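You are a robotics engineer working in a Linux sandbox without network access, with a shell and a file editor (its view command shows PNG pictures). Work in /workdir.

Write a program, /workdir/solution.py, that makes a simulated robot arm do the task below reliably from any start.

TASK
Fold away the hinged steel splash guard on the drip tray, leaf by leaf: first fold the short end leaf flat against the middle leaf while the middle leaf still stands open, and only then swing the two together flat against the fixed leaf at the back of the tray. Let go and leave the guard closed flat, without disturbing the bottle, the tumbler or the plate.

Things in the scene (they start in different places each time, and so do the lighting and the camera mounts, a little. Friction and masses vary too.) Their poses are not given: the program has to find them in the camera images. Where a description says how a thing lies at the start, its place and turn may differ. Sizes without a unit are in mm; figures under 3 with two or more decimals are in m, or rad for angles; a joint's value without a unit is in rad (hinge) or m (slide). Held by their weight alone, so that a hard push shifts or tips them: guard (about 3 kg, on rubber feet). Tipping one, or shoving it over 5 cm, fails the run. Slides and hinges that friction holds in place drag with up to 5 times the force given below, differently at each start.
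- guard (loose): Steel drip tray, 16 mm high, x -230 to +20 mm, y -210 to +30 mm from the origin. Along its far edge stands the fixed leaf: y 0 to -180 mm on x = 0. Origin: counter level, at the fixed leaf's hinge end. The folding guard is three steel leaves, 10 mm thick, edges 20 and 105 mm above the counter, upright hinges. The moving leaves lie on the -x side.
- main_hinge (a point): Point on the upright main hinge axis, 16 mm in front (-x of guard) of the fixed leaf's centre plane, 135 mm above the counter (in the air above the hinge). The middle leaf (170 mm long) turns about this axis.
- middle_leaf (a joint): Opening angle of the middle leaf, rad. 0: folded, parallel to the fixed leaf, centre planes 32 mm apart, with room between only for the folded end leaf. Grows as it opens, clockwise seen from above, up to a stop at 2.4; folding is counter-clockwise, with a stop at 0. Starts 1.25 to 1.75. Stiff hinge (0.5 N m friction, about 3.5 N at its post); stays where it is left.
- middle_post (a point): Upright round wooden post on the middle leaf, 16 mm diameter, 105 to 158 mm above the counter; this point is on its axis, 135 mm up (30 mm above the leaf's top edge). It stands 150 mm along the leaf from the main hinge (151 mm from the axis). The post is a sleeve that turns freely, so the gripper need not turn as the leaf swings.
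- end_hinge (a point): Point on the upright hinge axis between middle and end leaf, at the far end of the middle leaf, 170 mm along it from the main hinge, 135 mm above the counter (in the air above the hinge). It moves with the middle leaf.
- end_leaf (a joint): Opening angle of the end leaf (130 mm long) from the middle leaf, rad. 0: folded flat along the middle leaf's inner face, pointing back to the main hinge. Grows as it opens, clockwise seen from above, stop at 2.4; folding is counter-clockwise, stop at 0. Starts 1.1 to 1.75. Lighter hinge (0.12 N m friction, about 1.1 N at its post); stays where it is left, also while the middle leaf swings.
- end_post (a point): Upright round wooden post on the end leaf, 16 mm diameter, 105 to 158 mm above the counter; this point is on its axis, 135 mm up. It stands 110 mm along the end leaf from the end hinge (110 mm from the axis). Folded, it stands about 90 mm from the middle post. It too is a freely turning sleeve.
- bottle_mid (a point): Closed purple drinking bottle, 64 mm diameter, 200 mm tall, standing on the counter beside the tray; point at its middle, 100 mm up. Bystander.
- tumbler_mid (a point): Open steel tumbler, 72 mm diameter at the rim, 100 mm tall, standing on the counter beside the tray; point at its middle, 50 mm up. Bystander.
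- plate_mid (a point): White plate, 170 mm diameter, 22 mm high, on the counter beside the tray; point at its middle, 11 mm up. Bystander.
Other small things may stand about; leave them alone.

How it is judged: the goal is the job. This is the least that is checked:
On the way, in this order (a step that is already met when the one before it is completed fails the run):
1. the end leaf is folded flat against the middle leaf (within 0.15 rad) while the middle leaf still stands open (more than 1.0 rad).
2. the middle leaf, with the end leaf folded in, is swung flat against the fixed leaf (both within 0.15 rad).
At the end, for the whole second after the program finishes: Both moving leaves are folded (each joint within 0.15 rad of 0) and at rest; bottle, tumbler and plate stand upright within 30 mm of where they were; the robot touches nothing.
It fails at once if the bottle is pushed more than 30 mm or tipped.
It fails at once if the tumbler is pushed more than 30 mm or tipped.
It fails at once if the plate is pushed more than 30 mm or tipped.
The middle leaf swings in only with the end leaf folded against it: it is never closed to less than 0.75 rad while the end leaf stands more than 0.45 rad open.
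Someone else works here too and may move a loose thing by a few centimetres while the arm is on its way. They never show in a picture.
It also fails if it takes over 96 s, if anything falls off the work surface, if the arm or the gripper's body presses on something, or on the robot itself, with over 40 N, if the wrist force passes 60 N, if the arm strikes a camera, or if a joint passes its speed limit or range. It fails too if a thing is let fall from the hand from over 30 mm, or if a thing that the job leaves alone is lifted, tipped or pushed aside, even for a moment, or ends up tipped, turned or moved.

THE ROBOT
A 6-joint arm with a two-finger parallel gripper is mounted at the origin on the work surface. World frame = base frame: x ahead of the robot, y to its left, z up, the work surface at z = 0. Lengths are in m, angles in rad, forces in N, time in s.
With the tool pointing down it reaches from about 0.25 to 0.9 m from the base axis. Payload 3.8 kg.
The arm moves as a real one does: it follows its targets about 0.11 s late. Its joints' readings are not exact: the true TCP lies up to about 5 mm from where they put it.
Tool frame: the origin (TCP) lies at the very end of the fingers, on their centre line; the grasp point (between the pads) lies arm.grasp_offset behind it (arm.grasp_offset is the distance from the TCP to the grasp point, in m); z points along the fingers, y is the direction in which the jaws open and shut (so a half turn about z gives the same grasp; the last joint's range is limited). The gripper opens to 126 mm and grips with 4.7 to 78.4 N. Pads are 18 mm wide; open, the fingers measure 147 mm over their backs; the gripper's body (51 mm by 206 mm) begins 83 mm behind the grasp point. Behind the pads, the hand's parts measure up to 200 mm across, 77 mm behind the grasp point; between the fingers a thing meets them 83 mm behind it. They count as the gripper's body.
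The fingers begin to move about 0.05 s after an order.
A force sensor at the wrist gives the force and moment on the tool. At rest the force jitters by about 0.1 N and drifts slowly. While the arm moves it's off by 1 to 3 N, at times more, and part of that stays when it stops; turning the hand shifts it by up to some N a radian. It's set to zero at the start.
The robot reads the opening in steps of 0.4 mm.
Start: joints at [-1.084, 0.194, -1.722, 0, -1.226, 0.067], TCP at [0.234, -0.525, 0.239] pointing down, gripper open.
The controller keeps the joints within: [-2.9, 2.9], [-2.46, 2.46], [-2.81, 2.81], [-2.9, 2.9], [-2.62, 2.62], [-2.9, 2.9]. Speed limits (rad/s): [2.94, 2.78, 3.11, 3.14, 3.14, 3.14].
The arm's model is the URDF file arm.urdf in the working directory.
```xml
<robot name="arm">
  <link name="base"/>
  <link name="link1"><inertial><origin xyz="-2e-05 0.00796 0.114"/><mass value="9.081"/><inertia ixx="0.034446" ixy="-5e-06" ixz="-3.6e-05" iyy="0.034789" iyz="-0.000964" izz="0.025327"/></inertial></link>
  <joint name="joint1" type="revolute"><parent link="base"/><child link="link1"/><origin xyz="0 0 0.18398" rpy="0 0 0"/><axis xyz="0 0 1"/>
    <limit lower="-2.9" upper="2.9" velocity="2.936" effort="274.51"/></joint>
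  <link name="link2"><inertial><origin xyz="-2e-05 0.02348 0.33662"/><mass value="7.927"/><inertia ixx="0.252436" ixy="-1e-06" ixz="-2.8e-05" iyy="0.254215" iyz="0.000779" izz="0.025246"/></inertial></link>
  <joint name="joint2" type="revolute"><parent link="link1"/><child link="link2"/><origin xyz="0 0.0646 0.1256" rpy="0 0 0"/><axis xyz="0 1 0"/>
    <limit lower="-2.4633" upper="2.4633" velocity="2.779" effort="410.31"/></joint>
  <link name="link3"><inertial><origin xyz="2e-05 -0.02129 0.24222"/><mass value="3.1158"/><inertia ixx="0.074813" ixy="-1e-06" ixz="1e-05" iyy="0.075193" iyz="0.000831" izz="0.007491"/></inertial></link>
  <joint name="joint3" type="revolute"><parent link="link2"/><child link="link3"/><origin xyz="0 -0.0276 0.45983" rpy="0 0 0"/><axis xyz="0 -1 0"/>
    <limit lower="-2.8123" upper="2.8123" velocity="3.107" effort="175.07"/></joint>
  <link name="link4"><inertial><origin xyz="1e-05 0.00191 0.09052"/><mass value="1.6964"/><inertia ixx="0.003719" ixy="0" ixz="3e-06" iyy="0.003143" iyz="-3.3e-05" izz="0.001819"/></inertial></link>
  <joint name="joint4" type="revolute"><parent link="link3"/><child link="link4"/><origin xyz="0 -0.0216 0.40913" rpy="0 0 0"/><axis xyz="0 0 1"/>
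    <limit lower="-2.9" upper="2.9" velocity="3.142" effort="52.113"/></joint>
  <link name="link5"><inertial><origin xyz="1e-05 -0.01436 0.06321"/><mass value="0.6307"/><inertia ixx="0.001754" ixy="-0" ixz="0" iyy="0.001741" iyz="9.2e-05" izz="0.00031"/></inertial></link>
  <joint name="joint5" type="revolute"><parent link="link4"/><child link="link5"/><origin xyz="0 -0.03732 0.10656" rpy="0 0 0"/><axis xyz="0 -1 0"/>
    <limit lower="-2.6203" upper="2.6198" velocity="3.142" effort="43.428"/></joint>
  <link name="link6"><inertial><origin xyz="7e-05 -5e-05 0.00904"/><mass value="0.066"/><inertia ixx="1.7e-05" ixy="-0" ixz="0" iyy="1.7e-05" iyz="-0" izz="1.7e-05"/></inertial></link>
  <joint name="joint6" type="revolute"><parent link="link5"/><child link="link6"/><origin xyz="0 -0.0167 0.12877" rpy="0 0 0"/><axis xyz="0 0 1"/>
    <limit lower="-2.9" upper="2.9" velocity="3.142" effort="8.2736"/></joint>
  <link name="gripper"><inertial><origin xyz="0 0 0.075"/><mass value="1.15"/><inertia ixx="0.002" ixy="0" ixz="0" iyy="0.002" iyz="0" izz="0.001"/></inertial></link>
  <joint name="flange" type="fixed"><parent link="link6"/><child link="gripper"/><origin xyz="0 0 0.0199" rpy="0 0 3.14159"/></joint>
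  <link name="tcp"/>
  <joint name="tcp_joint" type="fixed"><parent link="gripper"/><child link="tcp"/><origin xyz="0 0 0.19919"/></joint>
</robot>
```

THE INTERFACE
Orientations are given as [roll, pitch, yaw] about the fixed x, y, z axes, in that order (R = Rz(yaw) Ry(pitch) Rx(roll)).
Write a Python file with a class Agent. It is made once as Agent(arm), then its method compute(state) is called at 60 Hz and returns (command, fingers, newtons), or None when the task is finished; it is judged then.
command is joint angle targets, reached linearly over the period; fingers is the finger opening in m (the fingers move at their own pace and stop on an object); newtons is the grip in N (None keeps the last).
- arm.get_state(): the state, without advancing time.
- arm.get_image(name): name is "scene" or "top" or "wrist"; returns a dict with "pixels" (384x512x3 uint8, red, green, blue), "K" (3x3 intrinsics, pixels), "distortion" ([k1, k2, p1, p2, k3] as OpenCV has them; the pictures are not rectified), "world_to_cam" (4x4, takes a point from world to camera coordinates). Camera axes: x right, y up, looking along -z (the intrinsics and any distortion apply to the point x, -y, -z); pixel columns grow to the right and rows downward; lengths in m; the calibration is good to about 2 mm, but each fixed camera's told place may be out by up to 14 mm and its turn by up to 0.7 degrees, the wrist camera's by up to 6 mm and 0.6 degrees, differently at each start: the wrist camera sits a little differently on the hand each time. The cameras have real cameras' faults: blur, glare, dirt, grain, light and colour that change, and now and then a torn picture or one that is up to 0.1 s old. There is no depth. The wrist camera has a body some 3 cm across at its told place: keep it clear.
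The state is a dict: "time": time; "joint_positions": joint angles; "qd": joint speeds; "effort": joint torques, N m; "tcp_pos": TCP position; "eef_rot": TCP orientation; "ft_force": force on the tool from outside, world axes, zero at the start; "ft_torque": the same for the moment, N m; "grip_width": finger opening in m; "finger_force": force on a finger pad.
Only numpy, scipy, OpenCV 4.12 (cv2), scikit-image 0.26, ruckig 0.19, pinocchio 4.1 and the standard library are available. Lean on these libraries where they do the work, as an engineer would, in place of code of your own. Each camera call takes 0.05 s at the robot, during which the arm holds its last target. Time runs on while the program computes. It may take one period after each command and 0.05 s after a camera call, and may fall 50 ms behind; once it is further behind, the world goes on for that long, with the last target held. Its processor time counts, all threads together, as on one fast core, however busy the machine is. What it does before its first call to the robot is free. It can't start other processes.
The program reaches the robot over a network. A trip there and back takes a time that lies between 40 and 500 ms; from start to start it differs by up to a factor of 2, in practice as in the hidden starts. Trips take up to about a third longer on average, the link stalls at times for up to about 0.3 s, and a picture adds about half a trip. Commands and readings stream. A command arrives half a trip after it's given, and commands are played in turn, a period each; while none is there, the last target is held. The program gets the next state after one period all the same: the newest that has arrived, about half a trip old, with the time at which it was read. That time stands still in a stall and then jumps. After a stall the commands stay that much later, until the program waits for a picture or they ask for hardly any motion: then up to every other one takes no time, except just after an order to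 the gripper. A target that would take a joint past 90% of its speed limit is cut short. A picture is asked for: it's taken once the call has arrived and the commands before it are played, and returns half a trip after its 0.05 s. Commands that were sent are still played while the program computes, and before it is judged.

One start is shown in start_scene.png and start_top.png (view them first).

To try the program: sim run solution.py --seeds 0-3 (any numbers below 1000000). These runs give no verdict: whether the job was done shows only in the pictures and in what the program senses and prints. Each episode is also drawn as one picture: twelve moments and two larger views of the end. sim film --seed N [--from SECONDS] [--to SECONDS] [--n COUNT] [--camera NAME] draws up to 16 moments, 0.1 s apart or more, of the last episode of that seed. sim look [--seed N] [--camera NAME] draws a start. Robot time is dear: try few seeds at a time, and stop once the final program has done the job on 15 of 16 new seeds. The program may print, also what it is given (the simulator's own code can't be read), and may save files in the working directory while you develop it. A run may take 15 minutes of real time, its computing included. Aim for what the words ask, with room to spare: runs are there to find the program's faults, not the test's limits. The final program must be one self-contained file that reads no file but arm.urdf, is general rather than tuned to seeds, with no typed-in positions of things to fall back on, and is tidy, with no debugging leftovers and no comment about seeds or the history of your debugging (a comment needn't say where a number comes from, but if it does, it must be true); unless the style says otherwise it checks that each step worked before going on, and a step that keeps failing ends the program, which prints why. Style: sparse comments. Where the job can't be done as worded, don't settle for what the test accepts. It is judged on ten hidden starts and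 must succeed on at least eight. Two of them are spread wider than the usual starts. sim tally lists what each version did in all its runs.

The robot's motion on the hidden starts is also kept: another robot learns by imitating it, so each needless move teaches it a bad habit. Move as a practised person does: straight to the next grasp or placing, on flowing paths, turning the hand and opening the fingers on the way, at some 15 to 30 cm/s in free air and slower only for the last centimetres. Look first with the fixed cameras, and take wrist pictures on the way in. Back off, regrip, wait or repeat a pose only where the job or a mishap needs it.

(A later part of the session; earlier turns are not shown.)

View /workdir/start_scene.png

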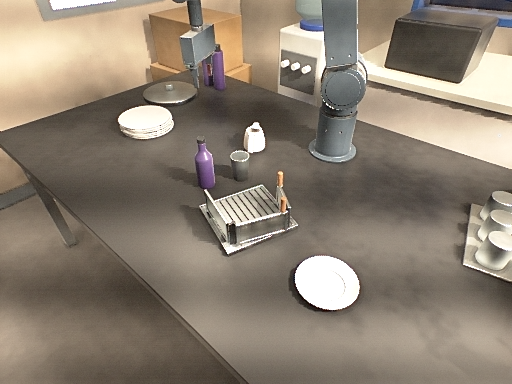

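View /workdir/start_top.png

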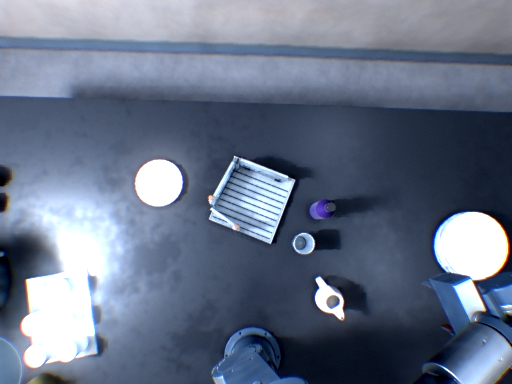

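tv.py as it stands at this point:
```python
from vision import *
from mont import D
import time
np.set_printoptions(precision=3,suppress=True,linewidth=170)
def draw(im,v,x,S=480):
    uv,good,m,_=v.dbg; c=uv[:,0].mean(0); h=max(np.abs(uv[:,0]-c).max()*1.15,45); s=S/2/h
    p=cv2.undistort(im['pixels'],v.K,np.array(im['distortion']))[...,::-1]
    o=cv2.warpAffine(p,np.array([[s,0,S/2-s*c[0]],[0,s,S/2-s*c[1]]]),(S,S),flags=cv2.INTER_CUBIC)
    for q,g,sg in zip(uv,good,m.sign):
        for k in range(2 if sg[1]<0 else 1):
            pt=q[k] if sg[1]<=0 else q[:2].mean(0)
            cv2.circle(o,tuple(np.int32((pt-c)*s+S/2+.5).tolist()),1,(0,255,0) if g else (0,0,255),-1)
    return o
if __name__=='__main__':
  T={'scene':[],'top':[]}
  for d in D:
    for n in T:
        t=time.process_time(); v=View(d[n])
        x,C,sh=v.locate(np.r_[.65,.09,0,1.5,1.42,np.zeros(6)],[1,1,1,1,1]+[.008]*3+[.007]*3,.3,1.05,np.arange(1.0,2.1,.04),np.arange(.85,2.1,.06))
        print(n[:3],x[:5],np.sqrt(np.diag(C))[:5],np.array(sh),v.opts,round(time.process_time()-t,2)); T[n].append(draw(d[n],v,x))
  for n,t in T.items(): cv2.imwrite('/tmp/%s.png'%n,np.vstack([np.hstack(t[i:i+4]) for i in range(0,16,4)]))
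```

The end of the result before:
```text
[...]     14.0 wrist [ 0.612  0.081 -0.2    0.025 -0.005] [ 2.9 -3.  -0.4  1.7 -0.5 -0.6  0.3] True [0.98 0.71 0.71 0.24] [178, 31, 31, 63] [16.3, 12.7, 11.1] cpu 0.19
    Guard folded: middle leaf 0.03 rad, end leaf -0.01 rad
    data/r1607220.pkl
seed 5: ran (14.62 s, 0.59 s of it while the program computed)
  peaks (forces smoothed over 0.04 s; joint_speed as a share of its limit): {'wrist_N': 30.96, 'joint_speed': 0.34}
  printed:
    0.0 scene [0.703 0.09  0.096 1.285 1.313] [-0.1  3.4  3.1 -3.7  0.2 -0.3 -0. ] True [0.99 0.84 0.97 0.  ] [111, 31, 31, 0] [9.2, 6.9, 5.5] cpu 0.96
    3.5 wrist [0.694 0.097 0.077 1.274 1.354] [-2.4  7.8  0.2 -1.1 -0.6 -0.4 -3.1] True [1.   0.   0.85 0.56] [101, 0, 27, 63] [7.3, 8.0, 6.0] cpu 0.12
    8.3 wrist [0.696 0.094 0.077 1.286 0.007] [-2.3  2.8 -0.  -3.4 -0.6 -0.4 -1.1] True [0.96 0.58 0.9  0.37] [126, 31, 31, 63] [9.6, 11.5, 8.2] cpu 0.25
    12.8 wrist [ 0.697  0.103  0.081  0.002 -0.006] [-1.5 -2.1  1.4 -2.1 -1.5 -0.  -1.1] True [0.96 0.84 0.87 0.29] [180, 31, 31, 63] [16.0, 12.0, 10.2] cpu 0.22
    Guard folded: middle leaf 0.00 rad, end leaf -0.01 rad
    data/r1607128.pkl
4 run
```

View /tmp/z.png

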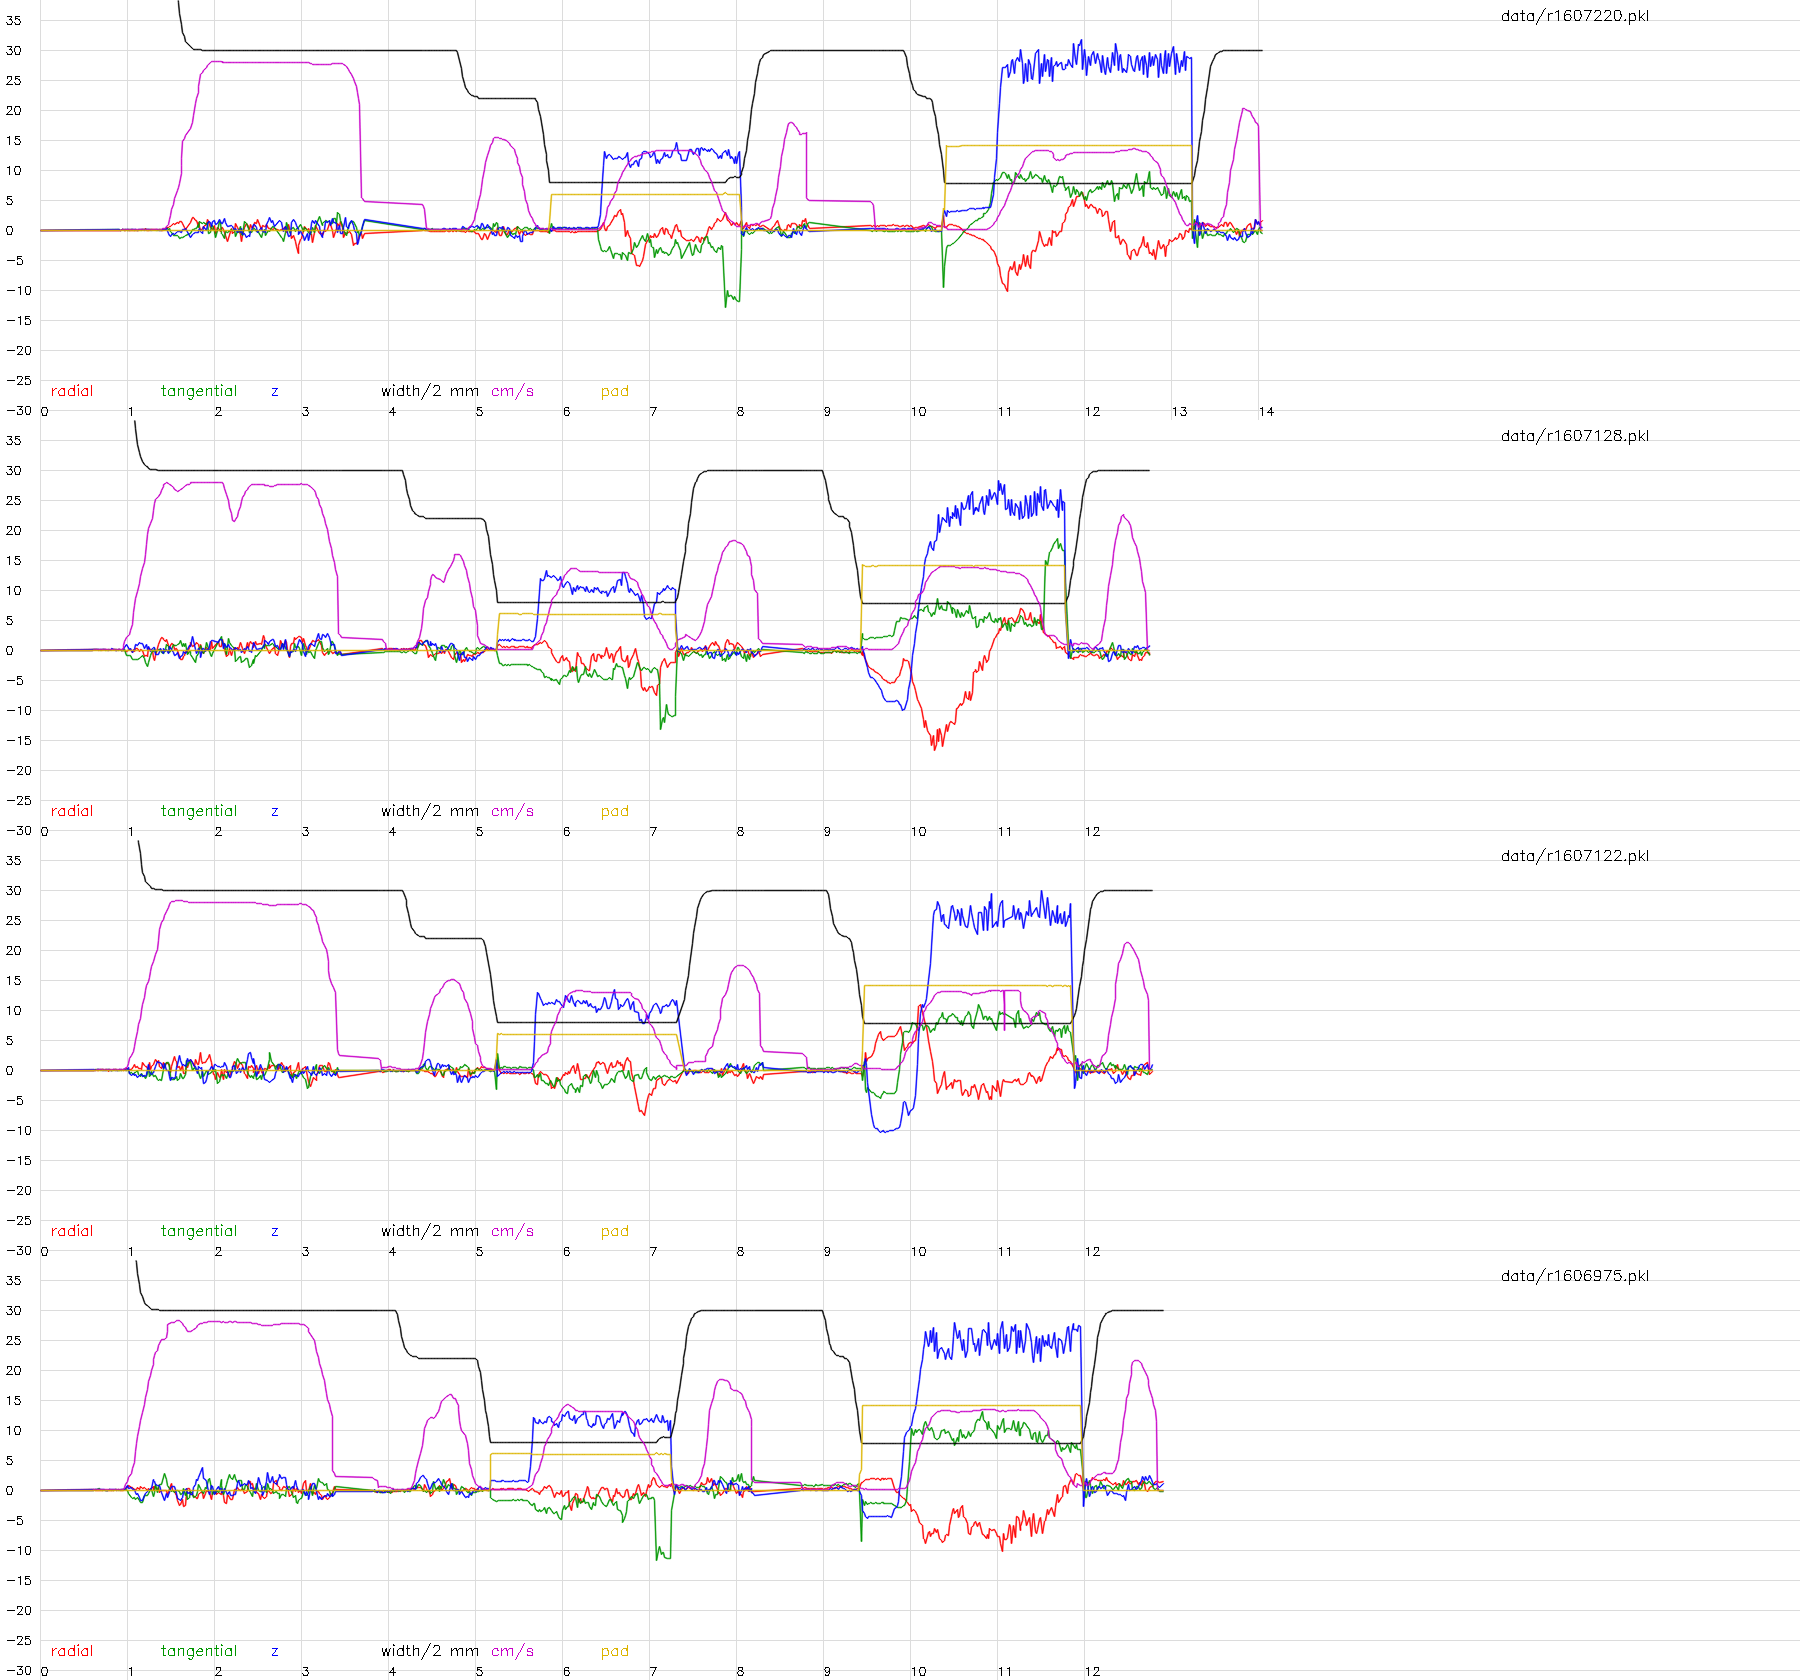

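```bash
cd /workdir; cat > rv.py <<'E'
from tv import *
import pickle,sys
T=[]
for f in sys.argv[1:]:
    L=pickle.load(open(f,'rb')); R=[]
    for a,k,r,op,i in L['fit']:
        if op is None: continue
        im=L['im'][i]; v=View(im,op); x,ok=v.locate(*a,**k); print(f,x[:5],(x[5:]*1e3).round(1),ok,np.round(v.share,2))
        p=np.uint8(np.clip(im['pixels']*(200/np.percentile(im['pixels'][:260],95)),0,255)); R.append(draw(dict(im,pixels=p),v,x,640))
    T.append(np.hstack(R[:3])[60:560])
cv2.imwrite('/tmp/z.png',np.vstack(T))
E
python rv.py data/r1606975.pkl data/r1607122.pkl data/r1607220.pkl data/r1607128.pkl
```

View /tmp/z.png

```text
data/r1606975.pkl [ 0.698  0.058 -0.189  1.395  1.384] [ 2.2 -0.9  0.8  2.1  1.5 -0.8 -3.3] True [1.   0.   0.89 0.89]
data/r1606975.pkl [ 0.696  0.059 -0.192  1.398  0.011] [ 0.1 -0.8  1.4  1.7  2.   0.6 -1.4] True [1.   0.74 0.86 0.13]
data/r1606975.pkl [ 0.692  0.056 -0.189  0.001 -0.006] [-2.7 -1.1  2.8 -1.2 -0.6  0.4 -3.6] True [0.99 0.94 0.71 0.06]
data/r1607122.pkl [0.596 0.146 0.259 1.289 1.39 ] [-1.4  1.5  3.   1.4  1.3  3.2 -2.2] True [0.99 0.   0.81 0.83]
data/r1607122.pkl [0.595 0.145 0.258 1.285 0.03 ] [-2.9 -0.3  2.  -2.2  1.5  1.1 -2.3] True [1.   0.87 0.81 0.33]
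data/r1607122.pkl [0.594 0.147 0.272 0.022 0.012] [-0.5 -4.5  3.5 -0.3  0.4  1.6 -2.4] True [0.98 0.81 0.87 0.3 ]
data/r1607220.pkl [ 0.607  0.078 -0.204  1.55   1.35 ] [-1.5  3.5 -1.8 -0.7 -0.4 -0.8  0.2] True [1.   0.   0.79 0.75]
data/r1607220.pkl [ 0.605  0.074 -0.207  1.566  0.021] [-1.4  4.4 -3.1  1.5  1.3 -0.2 -0.2] True [1.   0.48 0.71 0.73]
data/r1607220.pkl [ 0.612  0.081 -0.2    0.025 -0.005] [ 2.9 -3.  -0.4  1.7 -0.5 -0.6  0.3] True [0.98 0.71 0.71 0.24]
data/r1607128.pkl [0.694 0.097 0.077 1.274 1.354] [-2.4  7.8  0.2 -1.1 -0.6 -0.4 -3.1] True [1.   0.   0.85 0.56]
data/r1607128.pkl [0.696 0.094 0.077 1.286 0.007] [-2.3  2.8 -0.  -3.4 -0.6 -0.4 -1.1] True [0.96 0.58 0.9  0.37]
data/r1607128.pkl [ 0.697  0.103  0.081  0.002 -0.006] [-1.5 -2.1  1.4 -2.1 -1.5 -0.  -1.1] True [0.96 0.84 0.87 0.29]
```

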